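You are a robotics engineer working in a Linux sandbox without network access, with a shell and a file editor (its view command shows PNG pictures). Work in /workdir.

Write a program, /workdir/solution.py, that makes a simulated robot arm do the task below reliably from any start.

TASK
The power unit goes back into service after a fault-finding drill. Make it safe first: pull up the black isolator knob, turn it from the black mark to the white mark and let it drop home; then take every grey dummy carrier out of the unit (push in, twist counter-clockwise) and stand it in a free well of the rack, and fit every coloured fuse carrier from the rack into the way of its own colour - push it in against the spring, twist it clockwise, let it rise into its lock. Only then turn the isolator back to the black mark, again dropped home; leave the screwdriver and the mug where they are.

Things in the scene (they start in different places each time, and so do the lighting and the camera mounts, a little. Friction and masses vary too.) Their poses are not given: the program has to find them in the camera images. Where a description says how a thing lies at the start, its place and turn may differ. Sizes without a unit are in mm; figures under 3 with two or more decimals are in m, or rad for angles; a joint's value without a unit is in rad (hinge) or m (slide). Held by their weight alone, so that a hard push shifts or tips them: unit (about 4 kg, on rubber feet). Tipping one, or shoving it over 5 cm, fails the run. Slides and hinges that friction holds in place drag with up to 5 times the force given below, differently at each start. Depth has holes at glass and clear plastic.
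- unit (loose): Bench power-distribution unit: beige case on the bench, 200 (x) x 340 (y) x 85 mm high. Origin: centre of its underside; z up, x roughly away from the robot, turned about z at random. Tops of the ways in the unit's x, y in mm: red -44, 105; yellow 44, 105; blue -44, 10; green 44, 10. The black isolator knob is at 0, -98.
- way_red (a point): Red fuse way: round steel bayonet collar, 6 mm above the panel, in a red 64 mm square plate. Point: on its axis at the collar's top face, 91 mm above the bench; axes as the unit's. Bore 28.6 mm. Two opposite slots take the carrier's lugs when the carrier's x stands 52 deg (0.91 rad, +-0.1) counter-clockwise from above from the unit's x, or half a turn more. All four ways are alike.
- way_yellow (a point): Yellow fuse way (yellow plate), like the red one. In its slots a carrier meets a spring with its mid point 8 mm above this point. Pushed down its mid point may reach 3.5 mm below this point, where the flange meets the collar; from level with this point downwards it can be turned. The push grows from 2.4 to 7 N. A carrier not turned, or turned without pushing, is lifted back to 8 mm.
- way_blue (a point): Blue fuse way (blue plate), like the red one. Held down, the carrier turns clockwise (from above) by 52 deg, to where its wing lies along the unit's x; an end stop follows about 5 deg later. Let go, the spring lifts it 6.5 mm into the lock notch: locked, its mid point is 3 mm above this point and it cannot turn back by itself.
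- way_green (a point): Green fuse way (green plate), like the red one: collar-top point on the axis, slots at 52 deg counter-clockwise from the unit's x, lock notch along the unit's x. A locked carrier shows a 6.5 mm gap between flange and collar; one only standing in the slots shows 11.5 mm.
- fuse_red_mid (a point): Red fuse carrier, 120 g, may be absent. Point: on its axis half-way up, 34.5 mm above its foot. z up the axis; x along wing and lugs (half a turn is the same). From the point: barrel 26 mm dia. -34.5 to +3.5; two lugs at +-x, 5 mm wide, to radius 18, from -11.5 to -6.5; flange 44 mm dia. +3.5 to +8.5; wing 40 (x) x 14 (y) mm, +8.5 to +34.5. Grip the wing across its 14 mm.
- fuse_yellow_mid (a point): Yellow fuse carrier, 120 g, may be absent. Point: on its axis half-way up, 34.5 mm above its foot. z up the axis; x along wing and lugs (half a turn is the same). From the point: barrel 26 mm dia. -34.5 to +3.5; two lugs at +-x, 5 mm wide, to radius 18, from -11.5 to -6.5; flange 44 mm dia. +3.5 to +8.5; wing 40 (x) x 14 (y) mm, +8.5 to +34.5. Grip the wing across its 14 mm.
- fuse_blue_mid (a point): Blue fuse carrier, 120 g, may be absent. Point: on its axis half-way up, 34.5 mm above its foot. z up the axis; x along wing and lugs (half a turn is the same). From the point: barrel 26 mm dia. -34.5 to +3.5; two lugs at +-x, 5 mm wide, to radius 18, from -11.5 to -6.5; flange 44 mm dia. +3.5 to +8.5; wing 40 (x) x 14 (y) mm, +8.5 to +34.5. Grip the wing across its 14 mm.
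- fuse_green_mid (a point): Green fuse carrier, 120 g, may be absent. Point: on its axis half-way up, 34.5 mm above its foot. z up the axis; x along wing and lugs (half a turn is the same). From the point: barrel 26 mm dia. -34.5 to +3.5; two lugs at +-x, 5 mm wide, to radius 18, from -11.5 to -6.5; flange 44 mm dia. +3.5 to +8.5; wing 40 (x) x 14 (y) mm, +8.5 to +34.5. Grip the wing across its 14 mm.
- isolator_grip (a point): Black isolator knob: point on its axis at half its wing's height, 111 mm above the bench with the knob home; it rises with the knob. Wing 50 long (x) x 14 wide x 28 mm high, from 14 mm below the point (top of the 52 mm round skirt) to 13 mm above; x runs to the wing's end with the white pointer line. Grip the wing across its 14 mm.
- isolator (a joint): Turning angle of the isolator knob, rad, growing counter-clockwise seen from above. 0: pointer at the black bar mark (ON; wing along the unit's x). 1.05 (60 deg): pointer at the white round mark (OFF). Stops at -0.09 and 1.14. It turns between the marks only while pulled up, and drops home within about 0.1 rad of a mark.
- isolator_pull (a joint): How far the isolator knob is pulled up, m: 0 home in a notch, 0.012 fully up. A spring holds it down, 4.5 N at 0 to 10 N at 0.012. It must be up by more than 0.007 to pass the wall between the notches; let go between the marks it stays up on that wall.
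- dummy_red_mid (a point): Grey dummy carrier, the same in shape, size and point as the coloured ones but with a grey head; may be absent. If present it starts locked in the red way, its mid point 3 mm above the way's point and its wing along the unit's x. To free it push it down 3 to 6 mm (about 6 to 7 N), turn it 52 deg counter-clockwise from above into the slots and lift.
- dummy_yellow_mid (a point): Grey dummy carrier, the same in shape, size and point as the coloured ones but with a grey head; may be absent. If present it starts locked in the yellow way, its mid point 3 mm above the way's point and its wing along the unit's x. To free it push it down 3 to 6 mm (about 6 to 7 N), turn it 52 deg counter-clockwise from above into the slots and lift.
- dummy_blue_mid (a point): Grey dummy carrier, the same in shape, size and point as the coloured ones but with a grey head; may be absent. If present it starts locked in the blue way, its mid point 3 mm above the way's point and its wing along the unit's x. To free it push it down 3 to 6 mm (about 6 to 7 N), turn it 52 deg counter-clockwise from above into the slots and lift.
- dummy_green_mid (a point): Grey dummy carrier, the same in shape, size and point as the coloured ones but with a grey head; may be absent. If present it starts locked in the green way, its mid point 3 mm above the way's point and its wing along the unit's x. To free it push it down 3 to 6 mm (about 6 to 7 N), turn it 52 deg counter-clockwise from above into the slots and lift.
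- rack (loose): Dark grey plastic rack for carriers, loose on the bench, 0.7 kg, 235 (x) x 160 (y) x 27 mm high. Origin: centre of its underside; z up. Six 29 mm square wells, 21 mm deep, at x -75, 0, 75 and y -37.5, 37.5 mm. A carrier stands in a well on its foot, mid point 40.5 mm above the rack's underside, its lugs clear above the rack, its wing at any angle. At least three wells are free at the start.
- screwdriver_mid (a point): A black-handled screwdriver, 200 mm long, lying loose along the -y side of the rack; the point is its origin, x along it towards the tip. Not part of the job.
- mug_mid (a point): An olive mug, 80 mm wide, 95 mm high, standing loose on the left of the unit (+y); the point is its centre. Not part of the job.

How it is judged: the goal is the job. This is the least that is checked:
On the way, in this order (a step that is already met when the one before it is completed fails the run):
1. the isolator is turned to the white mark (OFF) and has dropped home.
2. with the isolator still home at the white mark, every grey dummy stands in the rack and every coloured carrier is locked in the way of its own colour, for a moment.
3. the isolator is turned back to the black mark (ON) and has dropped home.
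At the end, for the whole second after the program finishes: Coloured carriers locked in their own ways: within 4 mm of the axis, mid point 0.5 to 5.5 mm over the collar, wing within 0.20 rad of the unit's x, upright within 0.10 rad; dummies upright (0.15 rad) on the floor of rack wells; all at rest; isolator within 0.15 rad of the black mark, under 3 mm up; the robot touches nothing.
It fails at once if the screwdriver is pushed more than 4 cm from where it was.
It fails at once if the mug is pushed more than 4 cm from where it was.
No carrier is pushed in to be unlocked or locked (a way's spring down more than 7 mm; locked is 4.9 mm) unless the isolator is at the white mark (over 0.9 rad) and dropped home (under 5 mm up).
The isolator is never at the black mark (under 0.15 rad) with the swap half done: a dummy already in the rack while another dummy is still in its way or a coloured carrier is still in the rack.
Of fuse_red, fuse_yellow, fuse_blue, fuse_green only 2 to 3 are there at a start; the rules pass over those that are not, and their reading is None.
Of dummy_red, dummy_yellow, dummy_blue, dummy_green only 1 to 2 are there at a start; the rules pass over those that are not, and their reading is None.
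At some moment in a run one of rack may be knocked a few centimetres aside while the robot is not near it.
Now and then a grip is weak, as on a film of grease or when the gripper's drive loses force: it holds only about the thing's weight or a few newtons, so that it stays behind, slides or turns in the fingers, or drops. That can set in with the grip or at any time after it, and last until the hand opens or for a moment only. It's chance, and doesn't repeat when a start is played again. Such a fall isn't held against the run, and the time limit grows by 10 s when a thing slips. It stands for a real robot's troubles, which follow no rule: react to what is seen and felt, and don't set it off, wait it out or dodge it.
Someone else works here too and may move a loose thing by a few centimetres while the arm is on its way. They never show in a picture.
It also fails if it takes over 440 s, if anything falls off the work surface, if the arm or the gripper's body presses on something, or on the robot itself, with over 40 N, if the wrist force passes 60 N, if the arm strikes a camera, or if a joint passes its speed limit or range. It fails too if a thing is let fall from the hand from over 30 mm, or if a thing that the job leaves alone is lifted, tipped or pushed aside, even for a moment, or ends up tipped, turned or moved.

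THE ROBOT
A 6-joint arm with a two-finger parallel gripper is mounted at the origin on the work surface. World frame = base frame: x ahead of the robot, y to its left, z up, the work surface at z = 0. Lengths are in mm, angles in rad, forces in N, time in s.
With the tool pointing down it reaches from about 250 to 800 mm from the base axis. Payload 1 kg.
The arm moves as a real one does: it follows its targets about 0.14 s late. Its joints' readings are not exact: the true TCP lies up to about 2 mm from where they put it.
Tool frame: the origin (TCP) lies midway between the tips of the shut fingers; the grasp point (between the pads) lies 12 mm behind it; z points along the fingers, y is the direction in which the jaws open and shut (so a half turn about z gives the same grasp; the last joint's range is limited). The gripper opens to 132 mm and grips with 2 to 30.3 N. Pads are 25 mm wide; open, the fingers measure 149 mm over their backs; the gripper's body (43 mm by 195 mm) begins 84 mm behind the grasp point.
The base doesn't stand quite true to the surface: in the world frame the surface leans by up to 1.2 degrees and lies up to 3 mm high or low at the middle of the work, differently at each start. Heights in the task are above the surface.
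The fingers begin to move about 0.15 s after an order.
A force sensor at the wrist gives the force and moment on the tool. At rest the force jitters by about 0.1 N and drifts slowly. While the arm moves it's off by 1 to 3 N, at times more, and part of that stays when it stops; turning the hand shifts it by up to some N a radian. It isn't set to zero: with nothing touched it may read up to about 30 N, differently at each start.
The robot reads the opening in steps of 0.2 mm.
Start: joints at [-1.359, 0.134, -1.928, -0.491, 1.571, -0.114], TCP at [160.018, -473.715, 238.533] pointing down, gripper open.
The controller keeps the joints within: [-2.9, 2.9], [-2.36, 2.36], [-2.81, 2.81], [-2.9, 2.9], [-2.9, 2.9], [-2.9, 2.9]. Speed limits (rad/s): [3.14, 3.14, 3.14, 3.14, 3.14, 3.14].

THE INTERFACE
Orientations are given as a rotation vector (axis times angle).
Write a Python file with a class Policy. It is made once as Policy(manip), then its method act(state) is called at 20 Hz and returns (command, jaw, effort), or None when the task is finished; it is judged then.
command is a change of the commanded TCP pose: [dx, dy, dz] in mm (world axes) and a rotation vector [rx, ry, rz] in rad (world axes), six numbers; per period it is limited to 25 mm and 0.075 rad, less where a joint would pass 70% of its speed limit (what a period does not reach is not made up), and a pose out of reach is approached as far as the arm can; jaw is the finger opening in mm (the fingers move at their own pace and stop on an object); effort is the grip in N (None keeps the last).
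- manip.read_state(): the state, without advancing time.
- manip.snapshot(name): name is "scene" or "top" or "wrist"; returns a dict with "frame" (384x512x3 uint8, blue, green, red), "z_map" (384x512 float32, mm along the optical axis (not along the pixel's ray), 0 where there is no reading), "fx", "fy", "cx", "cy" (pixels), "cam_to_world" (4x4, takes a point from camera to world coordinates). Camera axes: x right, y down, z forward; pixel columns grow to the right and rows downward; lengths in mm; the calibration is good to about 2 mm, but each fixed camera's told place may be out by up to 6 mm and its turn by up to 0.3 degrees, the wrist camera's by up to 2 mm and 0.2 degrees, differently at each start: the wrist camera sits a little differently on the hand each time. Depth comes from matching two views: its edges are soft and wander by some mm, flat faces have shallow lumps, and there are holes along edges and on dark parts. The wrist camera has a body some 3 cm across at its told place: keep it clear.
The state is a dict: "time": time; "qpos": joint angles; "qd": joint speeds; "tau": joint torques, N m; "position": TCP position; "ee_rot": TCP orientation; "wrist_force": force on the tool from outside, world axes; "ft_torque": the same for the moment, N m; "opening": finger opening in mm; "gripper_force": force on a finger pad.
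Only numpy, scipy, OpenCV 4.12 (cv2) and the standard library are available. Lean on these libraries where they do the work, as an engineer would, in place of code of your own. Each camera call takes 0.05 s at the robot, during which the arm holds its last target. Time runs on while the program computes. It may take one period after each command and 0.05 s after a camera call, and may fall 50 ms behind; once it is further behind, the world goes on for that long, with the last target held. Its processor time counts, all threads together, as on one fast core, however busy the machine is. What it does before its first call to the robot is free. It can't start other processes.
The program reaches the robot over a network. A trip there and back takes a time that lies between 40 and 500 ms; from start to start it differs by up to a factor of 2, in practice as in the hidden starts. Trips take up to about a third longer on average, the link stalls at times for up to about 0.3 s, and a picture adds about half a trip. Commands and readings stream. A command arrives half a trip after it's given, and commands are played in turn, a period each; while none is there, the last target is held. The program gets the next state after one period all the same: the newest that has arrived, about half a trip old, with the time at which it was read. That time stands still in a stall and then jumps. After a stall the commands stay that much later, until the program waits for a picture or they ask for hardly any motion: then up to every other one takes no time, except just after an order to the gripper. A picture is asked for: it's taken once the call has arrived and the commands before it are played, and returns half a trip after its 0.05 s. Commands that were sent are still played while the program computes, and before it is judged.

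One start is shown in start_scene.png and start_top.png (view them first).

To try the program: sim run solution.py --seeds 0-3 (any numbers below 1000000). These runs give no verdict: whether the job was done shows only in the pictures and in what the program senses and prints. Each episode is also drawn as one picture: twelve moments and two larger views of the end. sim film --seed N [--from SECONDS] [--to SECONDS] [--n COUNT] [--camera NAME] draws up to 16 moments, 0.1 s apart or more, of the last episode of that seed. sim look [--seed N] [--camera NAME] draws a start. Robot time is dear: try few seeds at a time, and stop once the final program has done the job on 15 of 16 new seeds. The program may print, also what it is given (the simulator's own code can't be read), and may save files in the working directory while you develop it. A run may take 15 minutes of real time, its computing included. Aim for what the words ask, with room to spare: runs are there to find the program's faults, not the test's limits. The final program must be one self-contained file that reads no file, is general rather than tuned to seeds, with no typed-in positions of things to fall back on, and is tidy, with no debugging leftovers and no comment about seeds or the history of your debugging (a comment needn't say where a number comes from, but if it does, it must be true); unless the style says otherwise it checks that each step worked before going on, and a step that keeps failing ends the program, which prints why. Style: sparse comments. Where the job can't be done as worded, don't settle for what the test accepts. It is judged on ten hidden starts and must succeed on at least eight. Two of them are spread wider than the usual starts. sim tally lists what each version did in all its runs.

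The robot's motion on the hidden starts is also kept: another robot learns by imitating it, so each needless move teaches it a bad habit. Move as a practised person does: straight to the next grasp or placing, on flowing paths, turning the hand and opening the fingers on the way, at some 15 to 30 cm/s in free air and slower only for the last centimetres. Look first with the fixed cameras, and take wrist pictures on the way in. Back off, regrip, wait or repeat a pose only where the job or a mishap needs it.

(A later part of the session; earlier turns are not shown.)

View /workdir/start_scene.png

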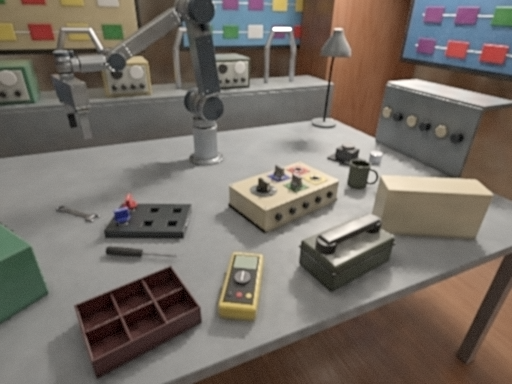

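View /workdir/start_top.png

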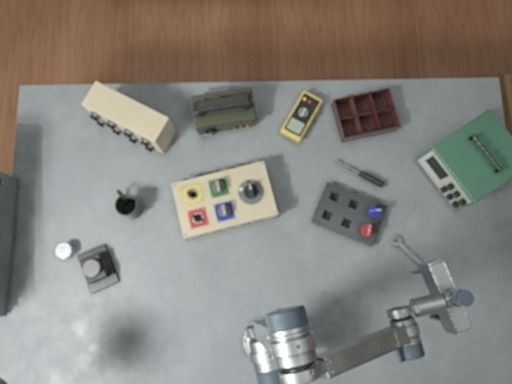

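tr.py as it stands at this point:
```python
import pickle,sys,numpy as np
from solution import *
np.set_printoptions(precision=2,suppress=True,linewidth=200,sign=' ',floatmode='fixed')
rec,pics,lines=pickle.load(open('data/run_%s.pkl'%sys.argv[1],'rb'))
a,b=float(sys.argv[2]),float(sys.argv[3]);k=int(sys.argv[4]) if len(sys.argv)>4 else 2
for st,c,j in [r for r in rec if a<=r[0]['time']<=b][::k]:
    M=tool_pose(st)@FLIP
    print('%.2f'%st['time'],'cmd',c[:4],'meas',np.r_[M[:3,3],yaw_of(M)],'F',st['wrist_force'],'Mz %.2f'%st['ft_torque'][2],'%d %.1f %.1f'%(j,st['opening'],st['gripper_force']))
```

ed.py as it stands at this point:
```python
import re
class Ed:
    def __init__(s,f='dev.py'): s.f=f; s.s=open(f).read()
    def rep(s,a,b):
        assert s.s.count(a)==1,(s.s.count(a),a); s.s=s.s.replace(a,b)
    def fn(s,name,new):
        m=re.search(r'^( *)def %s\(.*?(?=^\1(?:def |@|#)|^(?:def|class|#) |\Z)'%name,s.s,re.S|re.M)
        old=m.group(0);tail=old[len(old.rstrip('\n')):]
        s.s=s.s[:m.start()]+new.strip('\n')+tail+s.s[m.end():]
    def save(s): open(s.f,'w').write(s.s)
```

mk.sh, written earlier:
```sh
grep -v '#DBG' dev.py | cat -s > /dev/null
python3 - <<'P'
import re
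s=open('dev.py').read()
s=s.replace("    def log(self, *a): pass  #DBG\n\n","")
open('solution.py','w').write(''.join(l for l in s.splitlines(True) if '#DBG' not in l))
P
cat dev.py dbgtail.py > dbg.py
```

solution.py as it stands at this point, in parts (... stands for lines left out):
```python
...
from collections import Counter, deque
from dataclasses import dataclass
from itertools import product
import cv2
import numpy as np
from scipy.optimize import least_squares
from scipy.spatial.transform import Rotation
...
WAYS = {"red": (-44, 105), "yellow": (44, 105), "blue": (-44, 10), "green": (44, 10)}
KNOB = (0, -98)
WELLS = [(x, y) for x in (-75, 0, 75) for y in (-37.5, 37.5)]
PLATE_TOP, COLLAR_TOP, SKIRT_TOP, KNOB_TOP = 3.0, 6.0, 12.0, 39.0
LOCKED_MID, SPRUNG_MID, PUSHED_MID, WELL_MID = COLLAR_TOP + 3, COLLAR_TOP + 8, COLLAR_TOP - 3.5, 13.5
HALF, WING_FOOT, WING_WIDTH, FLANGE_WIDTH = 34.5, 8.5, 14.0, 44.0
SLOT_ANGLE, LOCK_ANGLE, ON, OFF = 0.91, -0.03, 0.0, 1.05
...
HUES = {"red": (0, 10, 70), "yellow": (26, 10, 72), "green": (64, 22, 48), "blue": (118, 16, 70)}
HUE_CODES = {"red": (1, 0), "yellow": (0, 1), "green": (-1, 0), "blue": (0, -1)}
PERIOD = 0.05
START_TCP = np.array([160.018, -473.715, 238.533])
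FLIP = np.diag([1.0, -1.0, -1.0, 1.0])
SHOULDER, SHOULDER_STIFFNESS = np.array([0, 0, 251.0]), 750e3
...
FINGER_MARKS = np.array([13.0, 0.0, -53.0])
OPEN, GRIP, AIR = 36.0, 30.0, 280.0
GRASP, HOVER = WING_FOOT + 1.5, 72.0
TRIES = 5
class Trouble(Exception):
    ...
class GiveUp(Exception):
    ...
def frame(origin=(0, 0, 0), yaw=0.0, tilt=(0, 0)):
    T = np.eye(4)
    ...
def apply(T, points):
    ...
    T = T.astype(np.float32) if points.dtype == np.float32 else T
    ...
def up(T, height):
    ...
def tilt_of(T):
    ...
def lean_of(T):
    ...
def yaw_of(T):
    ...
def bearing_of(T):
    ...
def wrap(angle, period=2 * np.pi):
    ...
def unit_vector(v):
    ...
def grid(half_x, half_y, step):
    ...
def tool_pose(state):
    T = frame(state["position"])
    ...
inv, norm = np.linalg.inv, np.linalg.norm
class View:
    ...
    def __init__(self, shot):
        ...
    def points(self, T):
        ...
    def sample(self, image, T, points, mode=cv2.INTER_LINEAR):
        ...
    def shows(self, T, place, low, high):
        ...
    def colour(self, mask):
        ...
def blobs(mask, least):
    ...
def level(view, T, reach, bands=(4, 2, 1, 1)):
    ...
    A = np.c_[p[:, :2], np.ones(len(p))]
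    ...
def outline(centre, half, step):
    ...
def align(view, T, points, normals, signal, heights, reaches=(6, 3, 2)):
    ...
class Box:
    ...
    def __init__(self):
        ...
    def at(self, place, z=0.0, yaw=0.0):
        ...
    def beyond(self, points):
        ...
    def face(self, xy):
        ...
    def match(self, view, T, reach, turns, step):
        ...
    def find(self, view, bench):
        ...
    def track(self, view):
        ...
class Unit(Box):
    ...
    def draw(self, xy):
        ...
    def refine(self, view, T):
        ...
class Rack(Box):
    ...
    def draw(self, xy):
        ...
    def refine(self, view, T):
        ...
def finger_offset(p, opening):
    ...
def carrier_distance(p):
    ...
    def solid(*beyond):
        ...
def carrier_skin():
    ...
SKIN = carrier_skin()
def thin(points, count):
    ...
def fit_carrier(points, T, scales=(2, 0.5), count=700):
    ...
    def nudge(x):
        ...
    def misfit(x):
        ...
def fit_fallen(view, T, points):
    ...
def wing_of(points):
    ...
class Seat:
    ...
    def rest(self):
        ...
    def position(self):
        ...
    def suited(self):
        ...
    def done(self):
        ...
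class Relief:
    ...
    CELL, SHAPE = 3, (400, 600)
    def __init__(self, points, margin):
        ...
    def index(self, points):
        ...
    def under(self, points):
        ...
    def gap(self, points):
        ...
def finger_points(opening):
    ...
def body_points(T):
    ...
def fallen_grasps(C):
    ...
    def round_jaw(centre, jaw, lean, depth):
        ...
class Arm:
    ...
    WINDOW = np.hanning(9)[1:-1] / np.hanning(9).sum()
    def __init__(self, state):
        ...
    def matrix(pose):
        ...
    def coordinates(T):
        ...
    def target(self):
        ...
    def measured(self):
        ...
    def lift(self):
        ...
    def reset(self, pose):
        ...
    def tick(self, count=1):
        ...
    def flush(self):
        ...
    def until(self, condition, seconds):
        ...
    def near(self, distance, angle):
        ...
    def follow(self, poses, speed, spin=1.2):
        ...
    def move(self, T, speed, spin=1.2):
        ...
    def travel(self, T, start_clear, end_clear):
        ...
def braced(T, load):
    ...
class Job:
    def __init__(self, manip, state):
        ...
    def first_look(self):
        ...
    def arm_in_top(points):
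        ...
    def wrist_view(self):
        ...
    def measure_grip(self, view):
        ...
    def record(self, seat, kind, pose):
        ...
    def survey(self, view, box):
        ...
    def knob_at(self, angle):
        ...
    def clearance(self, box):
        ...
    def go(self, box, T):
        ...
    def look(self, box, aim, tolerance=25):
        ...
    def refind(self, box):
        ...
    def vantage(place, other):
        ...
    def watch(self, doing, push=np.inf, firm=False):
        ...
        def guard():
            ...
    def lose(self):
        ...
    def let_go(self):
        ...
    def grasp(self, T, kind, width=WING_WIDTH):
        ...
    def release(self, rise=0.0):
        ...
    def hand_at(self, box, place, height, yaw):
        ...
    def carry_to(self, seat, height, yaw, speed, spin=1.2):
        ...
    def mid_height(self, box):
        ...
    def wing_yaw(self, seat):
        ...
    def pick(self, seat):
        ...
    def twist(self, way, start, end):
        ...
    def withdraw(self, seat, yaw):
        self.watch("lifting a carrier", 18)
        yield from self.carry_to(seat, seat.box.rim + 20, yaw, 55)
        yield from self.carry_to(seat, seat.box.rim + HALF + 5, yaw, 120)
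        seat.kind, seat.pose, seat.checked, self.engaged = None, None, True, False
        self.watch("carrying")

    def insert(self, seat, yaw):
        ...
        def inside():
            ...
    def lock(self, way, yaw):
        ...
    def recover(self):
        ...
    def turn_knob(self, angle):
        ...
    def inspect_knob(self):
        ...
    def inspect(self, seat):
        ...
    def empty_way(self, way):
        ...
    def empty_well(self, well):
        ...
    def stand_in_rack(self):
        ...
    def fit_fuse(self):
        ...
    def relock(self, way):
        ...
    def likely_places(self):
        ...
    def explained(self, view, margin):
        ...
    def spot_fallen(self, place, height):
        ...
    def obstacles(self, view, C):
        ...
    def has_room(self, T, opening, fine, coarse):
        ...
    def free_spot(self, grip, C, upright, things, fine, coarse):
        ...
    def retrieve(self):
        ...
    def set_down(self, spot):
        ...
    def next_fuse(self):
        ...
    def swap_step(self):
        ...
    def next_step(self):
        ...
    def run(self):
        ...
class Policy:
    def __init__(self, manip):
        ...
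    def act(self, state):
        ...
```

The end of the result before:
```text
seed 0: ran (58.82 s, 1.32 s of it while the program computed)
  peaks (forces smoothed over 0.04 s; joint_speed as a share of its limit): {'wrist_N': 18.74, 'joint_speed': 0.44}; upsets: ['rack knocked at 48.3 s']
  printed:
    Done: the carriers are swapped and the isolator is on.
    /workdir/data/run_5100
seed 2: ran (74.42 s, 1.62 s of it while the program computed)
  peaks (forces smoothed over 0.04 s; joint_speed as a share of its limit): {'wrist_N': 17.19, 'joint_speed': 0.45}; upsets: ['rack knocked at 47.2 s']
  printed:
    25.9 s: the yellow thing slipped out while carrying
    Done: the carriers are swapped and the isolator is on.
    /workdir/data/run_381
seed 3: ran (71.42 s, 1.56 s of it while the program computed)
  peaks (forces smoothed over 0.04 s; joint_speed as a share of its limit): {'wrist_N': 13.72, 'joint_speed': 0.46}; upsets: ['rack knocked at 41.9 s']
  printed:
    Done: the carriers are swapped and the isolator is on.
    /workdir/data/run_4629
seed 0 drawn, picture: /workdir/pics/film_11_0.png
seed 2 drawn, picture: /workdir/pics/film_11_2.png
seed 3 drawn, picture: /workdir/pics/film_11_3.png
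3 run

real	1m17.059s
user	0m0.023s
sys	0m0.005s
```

```bash
cd /workdir; cat data/run_381.txt; grep -hE 'pull|grasp|grip|offset' data/run_5100.txt data/run_4629.txt; python3 tr.py 381 23.6 27.5
```

View /workdir/pics/film_11_2.png

```text
0.00 first [(None, None), (None, None), ('grey', 0.0), (None, None), (None, None), (None, None), ('green', 1.44), ('yellow', -0.76), (None, None), ('blue', -1.51)] [499.21 265.01  96.21] [ 431.85 -243.37   30.33]
0.00 STEP turn_knob [1.05] None []
4.68 offset [-0.55  0.28  0.22]
4.68 track unit [491.55 262.88  87.51] -0.0158 [8.56 0.66]
4.68 seat blue grey True [-0.13  0.53 -0.22] -0.007 [-0.29 -0.63] 0.91
4.68 knob [ 1.86  0.65 -0.2 ] -0.03729602883271177
6.46 grasp 13.908 29.948863685131073 [0.12 1.09 0.54]
7.53 pull 8.229175028486681 12
9.36 STEP empty_way ['blue'] None []
11.30 offset [-0.57  0.27  0.21]
11.30 track unit [491.41 262.42  88.01] -0.0189 [ 6.72 -0.84]
11.30 seat blue grey True [-0.4  -0.31 -0.05] 0.013 [-0.05  0.25] 0.92
11.30 knob [ 0.85  1.69 -0.27] 1.0507962976373832
13.00 grasp 13.908 21.807604730129242 [0.03 0.13 0.34]
15.54 STEP stand_in_rack [] grey []
18.39 grip [  0.52  -0.34 -10.3 ] 0.015 [ 0.96 -0.01] 0.88 3128
18.39 track rack [ 421.75 -243.6    22.6 ] -1.104 [11.9   2.21]
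21.86 STEP empty_well [(0, 37.5)] None []
23.23 offset [-0.49  0.21  0.2 ]
23.23 track rack [ 421.51 -244.03   22.71] -1.1049 [12.99  1.94]
23.23 seat (-75, 37.5) grey True [-0.21 -0.63 -0.07] -0.771 [ 0.19 -0.27] 0.9
23.23 seat (0, -37.5) green True [ 1.05 -1.49 -0.16] 1.484 [0.17 0.37] 0.92
23.23 seat (0, 37.5) yellow True [ 0.39 -0.24 -0.07] -0.719 [0.08 0.13] 0.88
24.84 grasp 13.908 29.956774413585663 [-0.37 -0.14  0.45]
25.24 STEP fit_fuse [] yellow []
25.91 trouble the yellow thing slipped out while carrying
25.91 STEP empty_well [(0, 37.5)] None []
27.44 offset [-0.5   0.25  0.08]
27.44 track rack [ 421.43 -244.02   22.67] -1.1047 [12.87  2.  ]
27.44 seat (-75, 37.5) grey True [-0.42 -0.95  0.03] -0.772 [-0.25  0.12] 0.87
27.44 seat (0, -37.5) green True [ 1.18 -1.36  0.03] 1.474 [-0.11 -0.47] 0.92
27.44 seat (0, 37.5) yellow True [ 0.14 -0.94  0.03] -0.737 [-0.4  -0.42] 0.9
29.15 grasp 13.908 29.925309419631958 [-0.29  0.01  0.28]
29.48 STEP fit_fuse [] yellow []
33.13 grip [  0.96   0.08 -10.19] 0.01 [1.07 0.33] 0.89 3228
33.13 track unit [492.4  262.87  88.82] -0.0174 [ 6.74 -2.1 ]
37.87 STEP empty_well [(0, -37.5)] None []
41.35 offset [-0.51  0.38  0.3 ]
41.35 track rack [ 420.56 -243.48   22.25] -1.098 [12.36  2.98]
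41.35 seat (-75, 37.5) grey True [-1.55  0.22  0.02] -0.759 [-0.22 -0.3 ] 0.89
41.35 seat (0, -37.5) green True [ 0.6  -1.48  0.03] 1.45 [-0.23  0.16] 0.89
41.35 seat (75, 37.5) blue True [0.31 0.02 0.03] -0.982 [0.16 0.31] 0.88
43.01 grasp 13.908 29.92427498102188 [-0.15 -0.23  0.32]
43.36 STEP fit_fuse [] green []
46.81 grip [  1.04  -0.64 -10.28] 0.03 [0.87 0.35] 0.89 3246
46.81 track unit [491.62 262.89  88.21] -0.0178 [ 7.81 -1.33]
46.81 seat yellow yellow True [-1.19  0.46  0.01] -0.011 [ 0.36 -0.04] 0.92
51.49 STEP empty_well [(75, 37.5)] None []
54.61 track rack [ 438.72 -255.46   22.64] -1.0927 [13.24  2.57]
54.61 seat (-75, 37.5) grey True [-1.85 -0.17 -0.11] -0.765 [ 0.49 -0.14] 0.9
54.61 seat (75, 37.5) blue True [-0.85 -0.78 -0.01] -0.965 [-0.37  0.65] 0.89
56.40 grasp 13.908 29.941441118717194 [-0.22 -0.56  0.75]
56.73 STEP fit_fuse [] blue []
60.19 grip [ -0.26   0.3  -10.34] -0.027 [0.78 0.54] 0.89 3126
60.19 track unit [491.65 263.24  88.12] -0.017 [ 7.44 -0.93]
60.19 seat green green True [-1.24  0.18 -0.02] 0.004 [-0.01 -0.05] 0.91
60.19 knob [-0.02  2.71 -0.35] 1.0640322888150475
65.06 STEP turn_knob [0.0] None []
67.00 track unit [490.61 263.36  87.58] -0.0152 [ 8.81 -0.98]
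67.00 seat blue blue True [-2.04  0.37 -0.05] -0.006 [-0.11 -0.08] 0.91
67.00 seat green green True [-0.57  0.29 -0.11] 0.028 [-0.18  0.09] 0.88
67.00 knob [ 0.15  1.97 -0.15] 1.0625220904568042
68.75 grasp 13.908 29.921580255031586 [0.04 0.34 0.25]
69.76 pull 7.595384384447067 12
71.66 STEP inspect_knob [] None []
72.78 track unit [490.52 262.76  87.4 ] -0.0172 [7.44 0.34]
72.78 seat blue blue True [-1.5   0.21  0.  ] -0.012 [0.37 0.34] 0.92
72.78 seat green green True [-1.23  0.33 -0.05] 0.019 [ 0.24 -0.54] 0.91
72.78 knob [ 1.51  0.35 -0.16] -0.009201450342152029
5.06 offset [-0.1   0.59 -0.42]
6.99 grasp 13.908 29.99222069978714 [0.24 0.43 0.48]
8.18 pull 8.749621161157464 12
12.19 offset [-0.14  0.7  -0.46]
13.98 grasp 13.908 29.941527843475342 [0.11 0.05 0.4 ]
19.52 grip [  0.17   0.28 -10.2 ] -0.016 [0.93 0.56] 0.9 3268
24.50 offset [-0.13  0.68 -0.44]
26.29 grasp 13.908 29.99165654182434 [-0.25 -0.    0.51]
30.15 grip [  0.1    0.41 -10.14] -0.017 [0.89 0.53] 0.89 3245
38.33 offset [-0.12  0.63 -0.32]
40.14 grasp 13.908 29.941391944885254 [-0.05 -0.26  0.42]
43.67 grip [  0.5   -0.03 -10.13] -0.006 [0.87 0.47] 0.89 3259
50.62 offset [-0.14  0.74 -0.37]
52.83 grasp 13.908 29.97344970703125 [0.25 0.48 0.17]
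53.97 pull 9.304061392849412 12
4.53 offset [ 1.13  0.17 -0.51]
6.37 grasp 13.908 30.00666081905365 [0.05 0.48 0.3 ]
7.48 pull 9.455737797225776 12
11.32 offset [ 1.15  0.17 -0.59]
13.48 grasp 13.908 29.995324909687042 [0.31 0.03 0.54]
20.05 grip [ 0.59  1.06 -9.72] -0.045 [2.04 0.38] 0.87 3302
24.82 offset [ 1.11  0.08 -0.7 ]
26.57 grasp 13.908 29.978266954421997 [ 0.06 -0.12  0.42]
30.57 grip [ 0.4   1.11 -9.97] -0.083 [0.04 0.49] 0.88 3224
38.56 offset [ 1.13  0.04 -0.63]
40.33 grasp 13.908 29.923569560050964 [ 0.06 -0.43  0.39]
43.88 grip [  0.52   0.6  -10.1 ] -0.039 [1.88 0.78] 0.87 3212
51.43 offset [ 1.12  0.16 -0.61]
53.18 grasp 13.908 29.94481533765793 [ 0.12 -0.43  0.4 ]
56.63 grip [  0.53   1.16 -10.19] -0.08 [0.73 0.33] 0.88 3251
65.43 grasp 13.908 29.98472660779953 [-0.07 -0.1   0.31]
66.53 pull 9.262871567590388 12
23.60 cmd [ 455.13 -228.30   84.96    1.31] meas [ 455.34 -227.67  118.24    1.28] F [ -3.51  -0.88 -13.84] Mz -0.04 36 36.1 0.0
23.68 cmd [ 455.07 -228.30   73.79    1.32] meas [ 455.38 -227.77  118.21    1.28] F [ -3.22  -0.77 -13.80] Mz -0.04 36 36.1 0.0
23.80 cmd [ 455.05 -228.19   65.04    1.32] meas [ 455.92 -228.18  117.59    1.28] F [ -3.15  -1.04 -13.03] Mz -0.04 36 36.1 0.0
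23.90 cmd [ 455.04 -228.10   57.63    1.32] meas [ 457.70 -229.49  114.09    1.29] F [ -3.62  -0.89 -12.74] Mz -0.03 36 36.1 0.0
24.00 cmd [ 455.03 -228.03   52.38    1.32] meas [ 458.26 -230.20  103.18    1.30] F [ -3.65  -2.10 -14.10] Mz -0.02 36 36.1 0.0
24.08 cmd [ 455.02 -227.98   48.69    1.32] meas [ 457.36 -229.90   90.80    1.31] F [ -3.17  -1.38 -14.55] Mz -0.03 36 36.1 0.0
24.18 cmd [ 455.02 -227.95   46.69    1.32] meas [ 456.73 -229.68   78.17    1.31] F [ -2.44  -0.70 -13.89] Mz -0.03 0 36.1 0.0
24.31 cmd [ 455.01 -227.95   46.29    1.32] meas [ 456.49 -229.53   66.42    1.32] F [ -3.34  -1.53 -14.65] Mz -0.04 0 36.1 0.0
24.39 cmd [ 455.01 -227.95   46.29    1.32] meas [ 455.88 -229.13   59.89    1.32] F [ -3.37  -1.08 -14.16] Mz -0.03 0 36.1 0.0
24.49 cmd [ 455.01 -227.95   46.29    1.32] meas [ 455.33 -228.75   53.98    1.32] F [ -2.92  -1.49 -13.68] Mz -0.04 0 36.1 0.0
24.54 cmd [ 455.01 -227.95   46.29    1.32] meas [ 455.24 -228.60   51.91    1.32] F [ -3.15  -1.50 -13.33] Mz -0.04 0 36.1 0.0
24.62 cmd [ 455.01 -227.95   46.29    1.32] meas [ 455.20 -228.52   49.37    1.32] F [ -2.88  -1.13 -14.05] Mz -0.03 0 36.1 0.0
24.77 cmd [ 455.01 -227.95   46.29    1.32] meas [ 455.06 -228.37   47.05    1.32] F [ -3.33  -0.95 -14.20] Mz -0.04 0 27.8 0.0
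24.84 cmd [ 455.02 -227.94   46.37    1.32] meas [ 455.06 -228.35   46.74    1.32] F [ -3.93  -1.04 -13.93] Mz -0.04 0 13.9 30.0
25.01 cmd [ 455.03 -227.88   47.55    1.32] meas [ 455.15 -228.40   46.74    1.32] F [ -3.61  -0.83 -12.49] Mz -0.04 0 13.9 29.9
25.06 cmd [ 455.05 -227.73   51.29    1.32] meas [ 455.17 -228.41   46.72    1.32] F [ -3.49  -1.17 -13.01] Mz -0.04 0 13.9 13.0
25.22 cmd [ 455.08 -227.68   58.27    1.32] meas [ 455.16 -228.37   46.59    1.32] F [ -2.93  -1.15 -13.33] Mz -0.02 0 13.9 7.2
25.29 cmd [ 455.10 -227.76   69.29    1.32] meas [ 455.16 -228.34   46.55    1.32] F [ -3.00  -1.27 -13.45] Mz -0.03 0 13.9 7.2
25.36 cmd [ 455.11 -227.82   88.11    1.32] meas [ 455.16 -228.34   46.54    1.32] F [ -3.04  -1.24 -13.41] Mz -0.04 0 13.9 7.2
25.45 cmd [ 455.32 -226.33  113.50    1.32] meas [ 455.16 -228.34   46.54    1.32] F [ -3.00  -1.24 -13.41] Mz -0.03 0 13.9 7.2
25.54 cmd [ 456.55 -217.42  137.13    1.31] meas [ 455.02 -228.24   46.44    1.32] F [ -2.96  -1.47 -12.94] Mz -0.03 0 13.9 7.2
25.71 cmd [ 459.04 -199.44  156.42    1.30] meas [ 453.22 -227.06   50.66    1.32] F [ -3.38  -1.26 -14.61] Mz -0.04 0 13.9 7.2
25.79 cmd [ 461.99 -178.15  174.06    1.28] meas [ 452.93 -226.87   57.90    1.32] F [ -2.72  -1.43 -15.16] Mz -0.03 0 13.9 7.2
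25.91 cmd [ 464.93 -156.87  189.25    1.27] meas [ 451.54 -225.97   72.74    1.32] F [ -3.08  -1.76 -15.69] Mz -0.04 36 7.9 0.0
26.01 cmd [ 466.37 -146.58  197.10    1.26] meas [ 451.62 -225.98   93.34    1.32] F [ -3.11  -1.62 -14.55] Mz -0.03 36 0.9 0.0
26.11 cmd [ 464.68 -159.04  198.24    1.27] meas [ 452.93 -222.89  117.98    1.31] F [ -3.71  -2.87 -13.23] Mz -0.03 36 0.5 0.0
26.18 cmd [ 461.54 -182.04  193.44    1.28] meas [ 454.29 -216.26  133.32    1.30] F [ -4.00  -2.04 -15.23] Mz -0.04 36 0.5 0.0
26.26 cmd [ 459.04 -200.33  178.46    1.30] meas [ 456.20 -202.93  150.02    1.29] F [ -4.56  -2.19 -14.06] Mz -0.04 36 0.5 0.0
26.32 cmd [ 457.11 -214.43  156.60    1.31] meas [ 457.92 -189.82  162.05    1.28] F [ -4.40  -0.65 -13.25] Mz -0.04 36 0.5 0.0
26.37 cmd [ 455.74 -224.49  135.95    1.31] meas [ 459.16 -181.17  169.21    1.28] F [ -3.07  -0.80 -15.46] Mz -0.05 36 0.5 0.0
26.57 cmd [ 455.23 -228.18  122.81    1.32] meas [ 463.92 -152.57  193.29    1.27] F [ -3.09  -0.24 -14.03] Mz -0.03 36 20.9 0.0
26.70 cmd [ 455.20 -228.43  118.63    1.32] meas [ 463.83 -164.62  197.30    1.28] F [ -3.23  -0.25 -14.46] Mz -0.03 36 35.0 0.0
26.81 cmd [ 455.19 -228.43  118.03    1.32] meas [ 461.52 -180.80  193.22    1.29] F [ -4.41  -2.00 -12.27] Mz -0.03 36 35.9 0.0
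```

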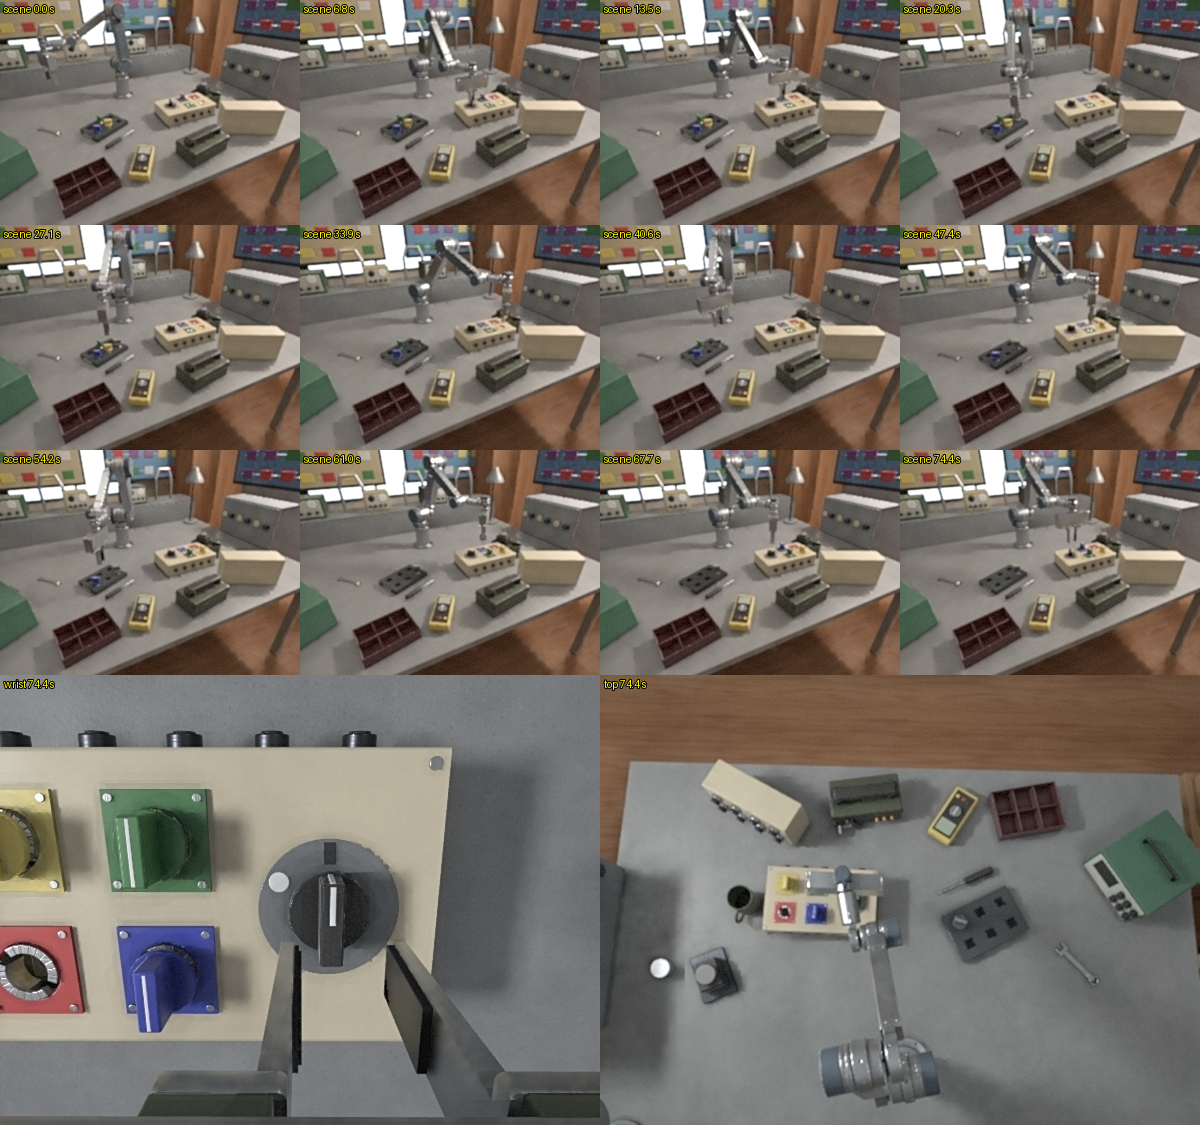

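```bash
cd /workdir; python3 - <<'E'
from ed import Ed
e=Ed()
e.rep('self.watch("lifting a carrier", 18)','self.watch("lifting a carrier", 18, firm=True)')
e.save()
E
cat > inj.py <<'E'

DROPS = %s   # carry number -> seconds after the lift
SHALLOW = %s
_P2 = Policy
class Policy(_P2):
    n = 0; t0 = None; was = False; tw = 0
    def act(s, st):
        global PUSHED_MID
        r = super().act(st)
        j = s.job
        if SHALLOW:
            PUSHED_MID = COLLAR_TOP + 2.5 if not any('trouble' in l for l in s.lines) else COLLAR_TOP - 3.5
        carrying = bool(j.held) and j.held != 'knob' and not j.engaged and j.box is not None
        if carrying and not s.was: s.n += 1; s.t0 = 0
        s.was = carrying
        if carrying and r is not None:
            s.t0 += .05
            if s.t0 > DROPS.get(s.n, 99): r = (r[0], 17, r[2])
        return r
E
cat > mki.sh <<'E'
sh mk.sh; python3 -c "
import sys
open('dbgi.py','w').write(open('dbg.py').read()+open('inj.py').read()%(sys.argv[1],sys.argv[2]))" "$1" "$2"
E
sh mki.sh '{1:1.5}' True; sim run dbgi.py --seeds 0; cat data/run_5100.txt | head -70; python3 tr.py 5100 13.8 18
```

```text
seed 0: ran (119.07 s, 3.45 s of it while the program computed)
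  peaks (forces smoothed over 0.04 s; joint_speed as a share of its limit): {'wrist_N': 18.86, 'joint_speed': 0.48}; upsets: ['rack knocked at 48.8 s']
  printed:
    15.3 s: the hand met resistance while turning a carrier
    26.9 s: the carrier is not in the hand
    29.8 s: a carrier is not standing in its seat
    96.7 s: the grip gave way while lifting a carrier
    Done: the carriers are swapped and the isolator is on.
    /workdir/data/run_5100
    34.04 NOTE retrieve grey [ 472.3  -163.33   47.23] 76.58284563965086 44.0 20 17.188733853924724 [ 294.09 -242.35   34.93] 0.7669407951517543
    54.02 NOTE retrieve grey [ 292.55 -242.87   33.98] 0.7825388780854313 44.0 20 40.10704565915763 [ 294.06 -362.41   32.03] 0.8815895523906088
    67.67 NOTE retrieve grey [ 292.26 -361.06   32.75] 0.8985363180578514 14.0 20 0.8985363180578514 [ 292.26 -361.06   32.75] 0.8985363180578514
seed 0 drawn, picture: /workdir/pics/film_12_0.png
1 run
0.00 first [(None, None), (None, None), ('grey', 0.0), (None, None), (None, None), (None, None), (None, None), (None, None), ('blue', -1.24), ('yellow', 0.24)] [458.11 227.77  99.84] [ 465.37 -158.34   36.79]
0.00 STEP turn_knob [1.05] None []
5.05 offset [-0.14  0.62 -0.38]
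5.05 track unit [451.97 225.82  90.19] 0.2808 [9.86 6.29]
5.05 seat blue grey True [-0.26  0.48 -0.06] -0.021 [0.14 0.11] 0.92
5.05 knob [ 2.18  0.47 -0.15] -0.03422947106314389
6.97 grasp 13.908 29.971100986003876 [0.23 0.41 0.48]
8.16 pull 9.116365816962308 12
10.07 STEP empty_way ['blue'] None []
12.18 offset [-0.12  0.59 -0.37]
12.18 track unit [451.98 225.64  90.03] 0.2782 [8.35 5.16]
12.18 seat blue grey True [-0.27  0.04  0.12] 0.007 [-0.11  0.71] 0.9
12.18 knob [ 0.83  1.92 -0.14] 1.0619594807793842
13.97 grasp 13.908 29.925629496574402 [0.14 0.05 0.43]
15.30 trouble the hand met resistance while turning a carrier
16.37 STEP empty_way ['blue'] None []
17.65 offset [-0.11  0.63 -0.49]
17.65 track unit [452.05 225.81  90.07] 0.2782 [8.3  3.71]
17.65 seat blue grey True [-0.89 -0.69  5.02] 0.758 [-0.15  0.02] 0.89
17.65 knob [ 0.79  2.21 -0.23] 1.064287007874369
19.88 grasp 13.908 29.88316386938095 [ 0.09 -0.27  0.49]
20.32 STEP stand_in_rack [] grey []
23.23 grip [  9.11  10.74 -20.55] 0.851 [13.83  6.78] 0.58 1022
23.23 track rack [ 460.46 -159.01   27.94] -1.3231 [7.36 9.46]
23.23 seat (75, -37.5) blue True [ 1.2  -0.31  0.06] -1.249 [-0.07 -0.62] 0.93
24.77 grip [  1.66   3.48 -26.25] -0.981 [ 30.73 -18.05] 0.34 587
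24.77 track rack [ 460.44 -159.09   28.08] -1.3222 [7.86 9.  ]
24.77 seat (0, 37.5) None False [ -3.66 -30.52 -16.93] -0.445 [-22.76  -4.91] 0.87
24.77 seat (75, -37.5) blue True [ 1.08 -0.76  0.01] -1.25 [ 0.03 -0.43] 0.91
26.92 trouble the carrier is not in the hand
26.92 STEP empty_well [(0, 37.5)] None []
28.42 offset [-0.1   0.58 -0.47]
28.42 track rack [ 460.37 -159.24   27.9 ] -1.3232 [7.59 9.57]
28.42 seat (0, 37.5) grey False [  1.01 -17.74   5.49] 1.736 [-44.33   0.7 ] 0.49
28.42 seat (75, -37.5) blue True [ 1.02 -0.66  0.16] -1.23 [ 0.09 -0.33] 0.91
29.78 offset [-0.07  0.62 -0.48]
29.78 track rack [ 460.25 -159.32   27.83] -1.3231 [7.51 9.9 ]
29.78 seat (0, 37.5) grey False [ -1.13 -22.34   2.54] 0.921 [-18.31  14.45] 0.47
29.78 seat (75, -37.5) blue True [ 0.42 -0.29  0.15] -1.23 [0.13 0.06] 0.9
29.78 trouble a carrier is not standing in its seat
29.78 STEP retrieve [] None ['grey']
34.04 track rack [ 460.95 -159.84   27.36] -1.3241 [11.9   6.33]
34.04 seat (0, 37.5) None False [ -2.47 -24.91   5.58] 0.848 [-36.84  25.08] 0.37
34.04 seat (75, -37.5) blue True [ 0.86 -0.72  0.04] -1.254 [-0.53 -0.15] 0.84
34.04 seat (75, 37.5) yellow True [-0.65 -0.99  0.05] 0.238 [0.04 0.55] 0.83
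34.04 fallen grey [ 472.3  -163.33   47.23] 75.97077653835782 2760.2789852723045
34.04 NOTE retrieve grey [ 472.3  -163.33   47.23] 76.58284563965086 44.0 20 17.188733853924724 [ 294.09 -242.35   34.93] 0.7669407951517543
39.84 grasp 42.821999999999996 30.001009181141853 [-0.02 -0.1   0.34]
44.73 grip [ 6.34 -0.32  3.83] 0.558 [ -0.39 -58.83] 0.95 8841
46.88 STEP retrieve [] None ['grey']
54.02 fallen grey [ 292.55 -242.87   33.98] 0.19559016825309614 2008.123838577115
54.02 NOTE retrieve grey [ 292.55 -242.87   33.98] 0.7825388780854313 44.0 20 40.10704565915763 [ 294.06 -362.41   32.03] 0.8815895523906088
58.41 grasp 42.821999999999996 30.000291019678116 [0.08 0.08 0.43]
61.75 grip [ 4.18 -0.2   3.02] -0.157 [  0.45 -39.28] 0.95 8616
63.87 STEP retrieve [] None ['grey']
67.67 fallen grey [ 292.26 -361.06   32.75] 0.5427063357119564 1879.200831308757
67.67 NOTE retrieve grey [ 292.26 -361.06   32.75] 0.8985363180578514 14.0 20 0.8985363180578514 [ 292.26 -361.06   32.75] 0.8985363180578514
70.77 grasp 13.908 29.926113188266754 [ 0.13 -0.15  0.4 ]
71.14 STEP stand_in_rack [] grey []
73.80 grip [ 1.74 -0.02 -9.54] -0.015 [0.5  0.11] 0.88 3454
73.80 track rack [ 467.91 -180.29   27.1 ] -1.3228 [11.06  4.99]
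73.80 seat (75, -37.5) blue True [ 0.65 -1.17  0.12] -1.252 [-0.21 -0.33] 0.88
73.80 seat (75, 37.5) yellow True [ 1.87 -0.66  0.03] 0.229 [ 0.26 -0.14] 0.89
75.36 grip [ 1.61  0.13 -9.53] -0.029 [0.78 0.31] 0.89 3368
75.36 track rack [ 467.66 -180.4    27.13] -1.3244 [11.    4.46]
75.36 seat (75, -37.5) blue True [ 0.24 -0.7   0.03] -1.258 [-0.21 -0.04] 0.9
75.36 seat (75, 37.5) yellow True [ 1.42 -0.61  0.01] 0.228 [-0.04  0.56] 0.89
78.81 STEP empty_well [(75, 37.5)] None []
80.52 track rack [ 467.32 -182.03   27.43] -1.3216 [11.12  4.64]
80.52 seat (75, -37.5) blue True [-0.38 -0.82  0.05] -1.234 [-0.19  0.02] 0.91
13.84 cmd [ 406.75  222.97  109.36    0.28] meas [ 406.65  223.01  110.13    0.28] F [ -4.91   3.33 -16.39] Mz 0.05 0 30.7 0.0
13.92 cmd [ 406.75  222.97  109.36    0.28] meas [ 406.77  223.05  109.80    0.28] F [ -5.02   3.25 -16.23] Mz 0.04 0 15.6 0.3
14.02 cmd [ 406.79  222.98  109.26    0.28] meas [ 406.90  223.06  109.79    0.28] F [ -5.73   3.26 -14.75] Mz 0.05 0 13.9 29.9
14.07 cmd [ 406.92  223.00  108.97    0.28] meas [ 406.92  223.07  109.78    0.28] F [ -5.61   3.31 -14.72] Mz 0.06 0 13.9 29.9
14.23 cmd [ 407.01  223.01  108.76    0.28] meas [ 407.01  223.10  109.77    0.28] F [ -5.61   3.23 -13.80] Mz 0.05 0 13.9 29.9
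14.32 cmd [ 407.02  223.01  108.74    0.29] meas [ 407.02  223.11  109.75    0.28] F [ -5.73   3.37 -13.32] Mz 0.05 0 13.9 29.9
14.41 cmd [ 407.02  223.01  108.74    0.31] meas [ 407.02  223.11  109.72    0.28] F [ -5.66   3.35 -13.17] Mz 0.04 0 13.9 29.9
14.52 cmd [ 407.02  223.01  108.74    0.39] meas [ 407.01  223.10  109.65    0.28] F [ -5.45   3.47 -13.14] Mz 0.05 0 13.9 29.9
14.62 cmd [ 407.02  223.01  108.74    0.49] meas [ 407.02  223.11  109.46    0.28] F [ -5.33   3.25 -13.06] Mz 0.05 0 13.9 29.9
14.73 cmd [ 407.02  223.01  108.74    0.59] meas [ 407.03  223.11  109.07    0.28] F [ -5.18   3.39 -12.99] Mz 0.05 0 13.9 29.9
14.82 cmd [ 407.02  223.01  108.74    0.69] meas [ 407.03  223.11  108.87    0.29] F [ -5.33   3.73 -12.91] Mz 0.05 0 13.9 29.9
14.94 cmd [ 407.02  223.01  108.74    0.79] meas [ 407.04  223.10  108.81    0.30] F [ -5.34   2.94 -13.01] Mz 0.05 0 13.9 29.9
15.04 cmd [ 407.02  223.01  108.74    0.89] meas [ 407.07  223.06  108.81    0.34] F [ -5.76   2.75 -12.99] Mz 0.04 0 13.9 29.9
15.14 cmd [ 407.02  223.01  108.74    0.99] meas [ 406.97  223.20  108.80    0.42] F [ -8.07   5.46 -12.82] Mz -0.02 0 13.9 29.9
15.22 cmd [ 407.02  223.01  108.74    1.09] meas [ 406.90  223.37  108.80    0.48] F [ -6.10   4.10 -13.22] Mz -0.37 0 13.9 30.0
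15.30 cmd [ 407.02  223.01  108.74    1.13] meas [ 406.91  223.36  108.81    0.53] F [ -6.36   3.42 -13.47] Mz -0.76 36 14.1 30.5
15.43 cmd [ 407.02  223.01  108.74    1.09] meas [ 405.91  222.44  107.31    0.65] F [ -3.03   1.91 -22.38] Mz 0.02 36 13.9 29.9
15.53 cmd [ 407.02  223.01  108.75    1.01] meas [ 405.71  222.41  107.00    0.74] F [ -3.72   1.15 -22.32] Mz 0.01 36 13.9 29.9
15.62 cmd [ 407.02  223.01  108.77    0.89] meas [ 405.74  222.42  107.04    0.84] F [ -2.18   0.35 -19.94] Mz 0.01 36 13.9 29.9
15.74 cmd [ 407.02  223.01  108.78    0.77] meas [ 405.85  222.44  107.14    0.96] F [ -2.73  -1.87 -15.16] Mz 0.03 36 13.9 29.9
15.83 cmd [ 407.02  223.01  108.80    0.66] meas [ 405.97  222.47  107.26    1.05] F [ -3.34  -2.70 -12.38] Mz 0.05 36 13.9 29.9
15.93 cmd [ 407.02  223.01  108.81    0.57] meas [ 406.01  222.49  107.29    1.10] F [ -3.33  -3.10 -12.65] Mz 0.05 36 13.9 29.9
16.04 cmd [ 407.02  223.01  108.81    0.54] meas [ 405.99  222.51  107.28    1.09] F [ -3.25  -3.30 -13.18] Mz 0.06 36 29.6 1.5
16.12 cmd [ 407.02  223.01  109.06    0.53] meas [ 405.97  222.50  107.26    1.03] F [ -3.74  -2.54 -14.06] Mz 0.06 36 35.0 1.4
16.23 cmd [ 407.04  222.98  112.71    0.53] meas [ 405.98  222.56  107.28    0.94] F [ -3.53  -1.70 -14.08] Mz 0.10 36 35.9 1.3
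16.32 cmd [ 407.09  222.90  122.66    0.53] meas [ 405.98  222.56  107.28    0.83] F [ -3.87  -0.69 -13.78] Mz 0.10 36 36.1 1.4
16.40 cmd [ 407.16  222.78  136.18    0.52] meas [ 405.98  222.55  107.28    0.74] F [ -5.58  -0.87 -13.30] Mz 0.10 36 36.1 1.4
16.53 cmd [ 407.23  222.66  150.67    0.47] meas [ 405.98  222.55  107.27    0.62] F [ -5.11   1.28 -13.26] Mz 0.09 36 36.1 1.4
16.63 cmd [ 407.31  222.54  165.58    0.39] meas [ 405.97  222.54  107.27    0.57] F [ -4.80   1.36 -13.76] Mz 0.10 36 36.1 1.4
16.73 cmd [ 407.37  222.44  176.83    0.31] meas [ 405.97  222.54  107.27    0.55] F [ -4.96   1.88 -13.91] Mz 0.10 36 36.1 1.4
16.82 cmd [ 407.39  222.41  180.95    0.29] meas [ 405.29  222.31  107.61    0.54] F [ -3.01   1.98 -14.58] Mz 0.06 36 36.1 1.0
16.88 cmd [ 407.39  222.40  181.15    0.29] meas [ 404.78  222.18  109.50    0.54] F [ -3.38   1.33 -15.33] Mz 0.05 36 36.1 0.7
17.86 cmd [ 407.36  222.39  179.87    0.32] meas [ 406.57  223.12  180.50    0.29] F [ -4.85   3.88 -16.93] Mz 0.05 36 36.1 0.0
17.99 cmd [ 407.26  222.33  176.38    0.40] meas [ 406.84  223.01  180.88    0.29] F [ -4.99   3.74 -16.61] Mz 0.05 36 36.1 0.0
```

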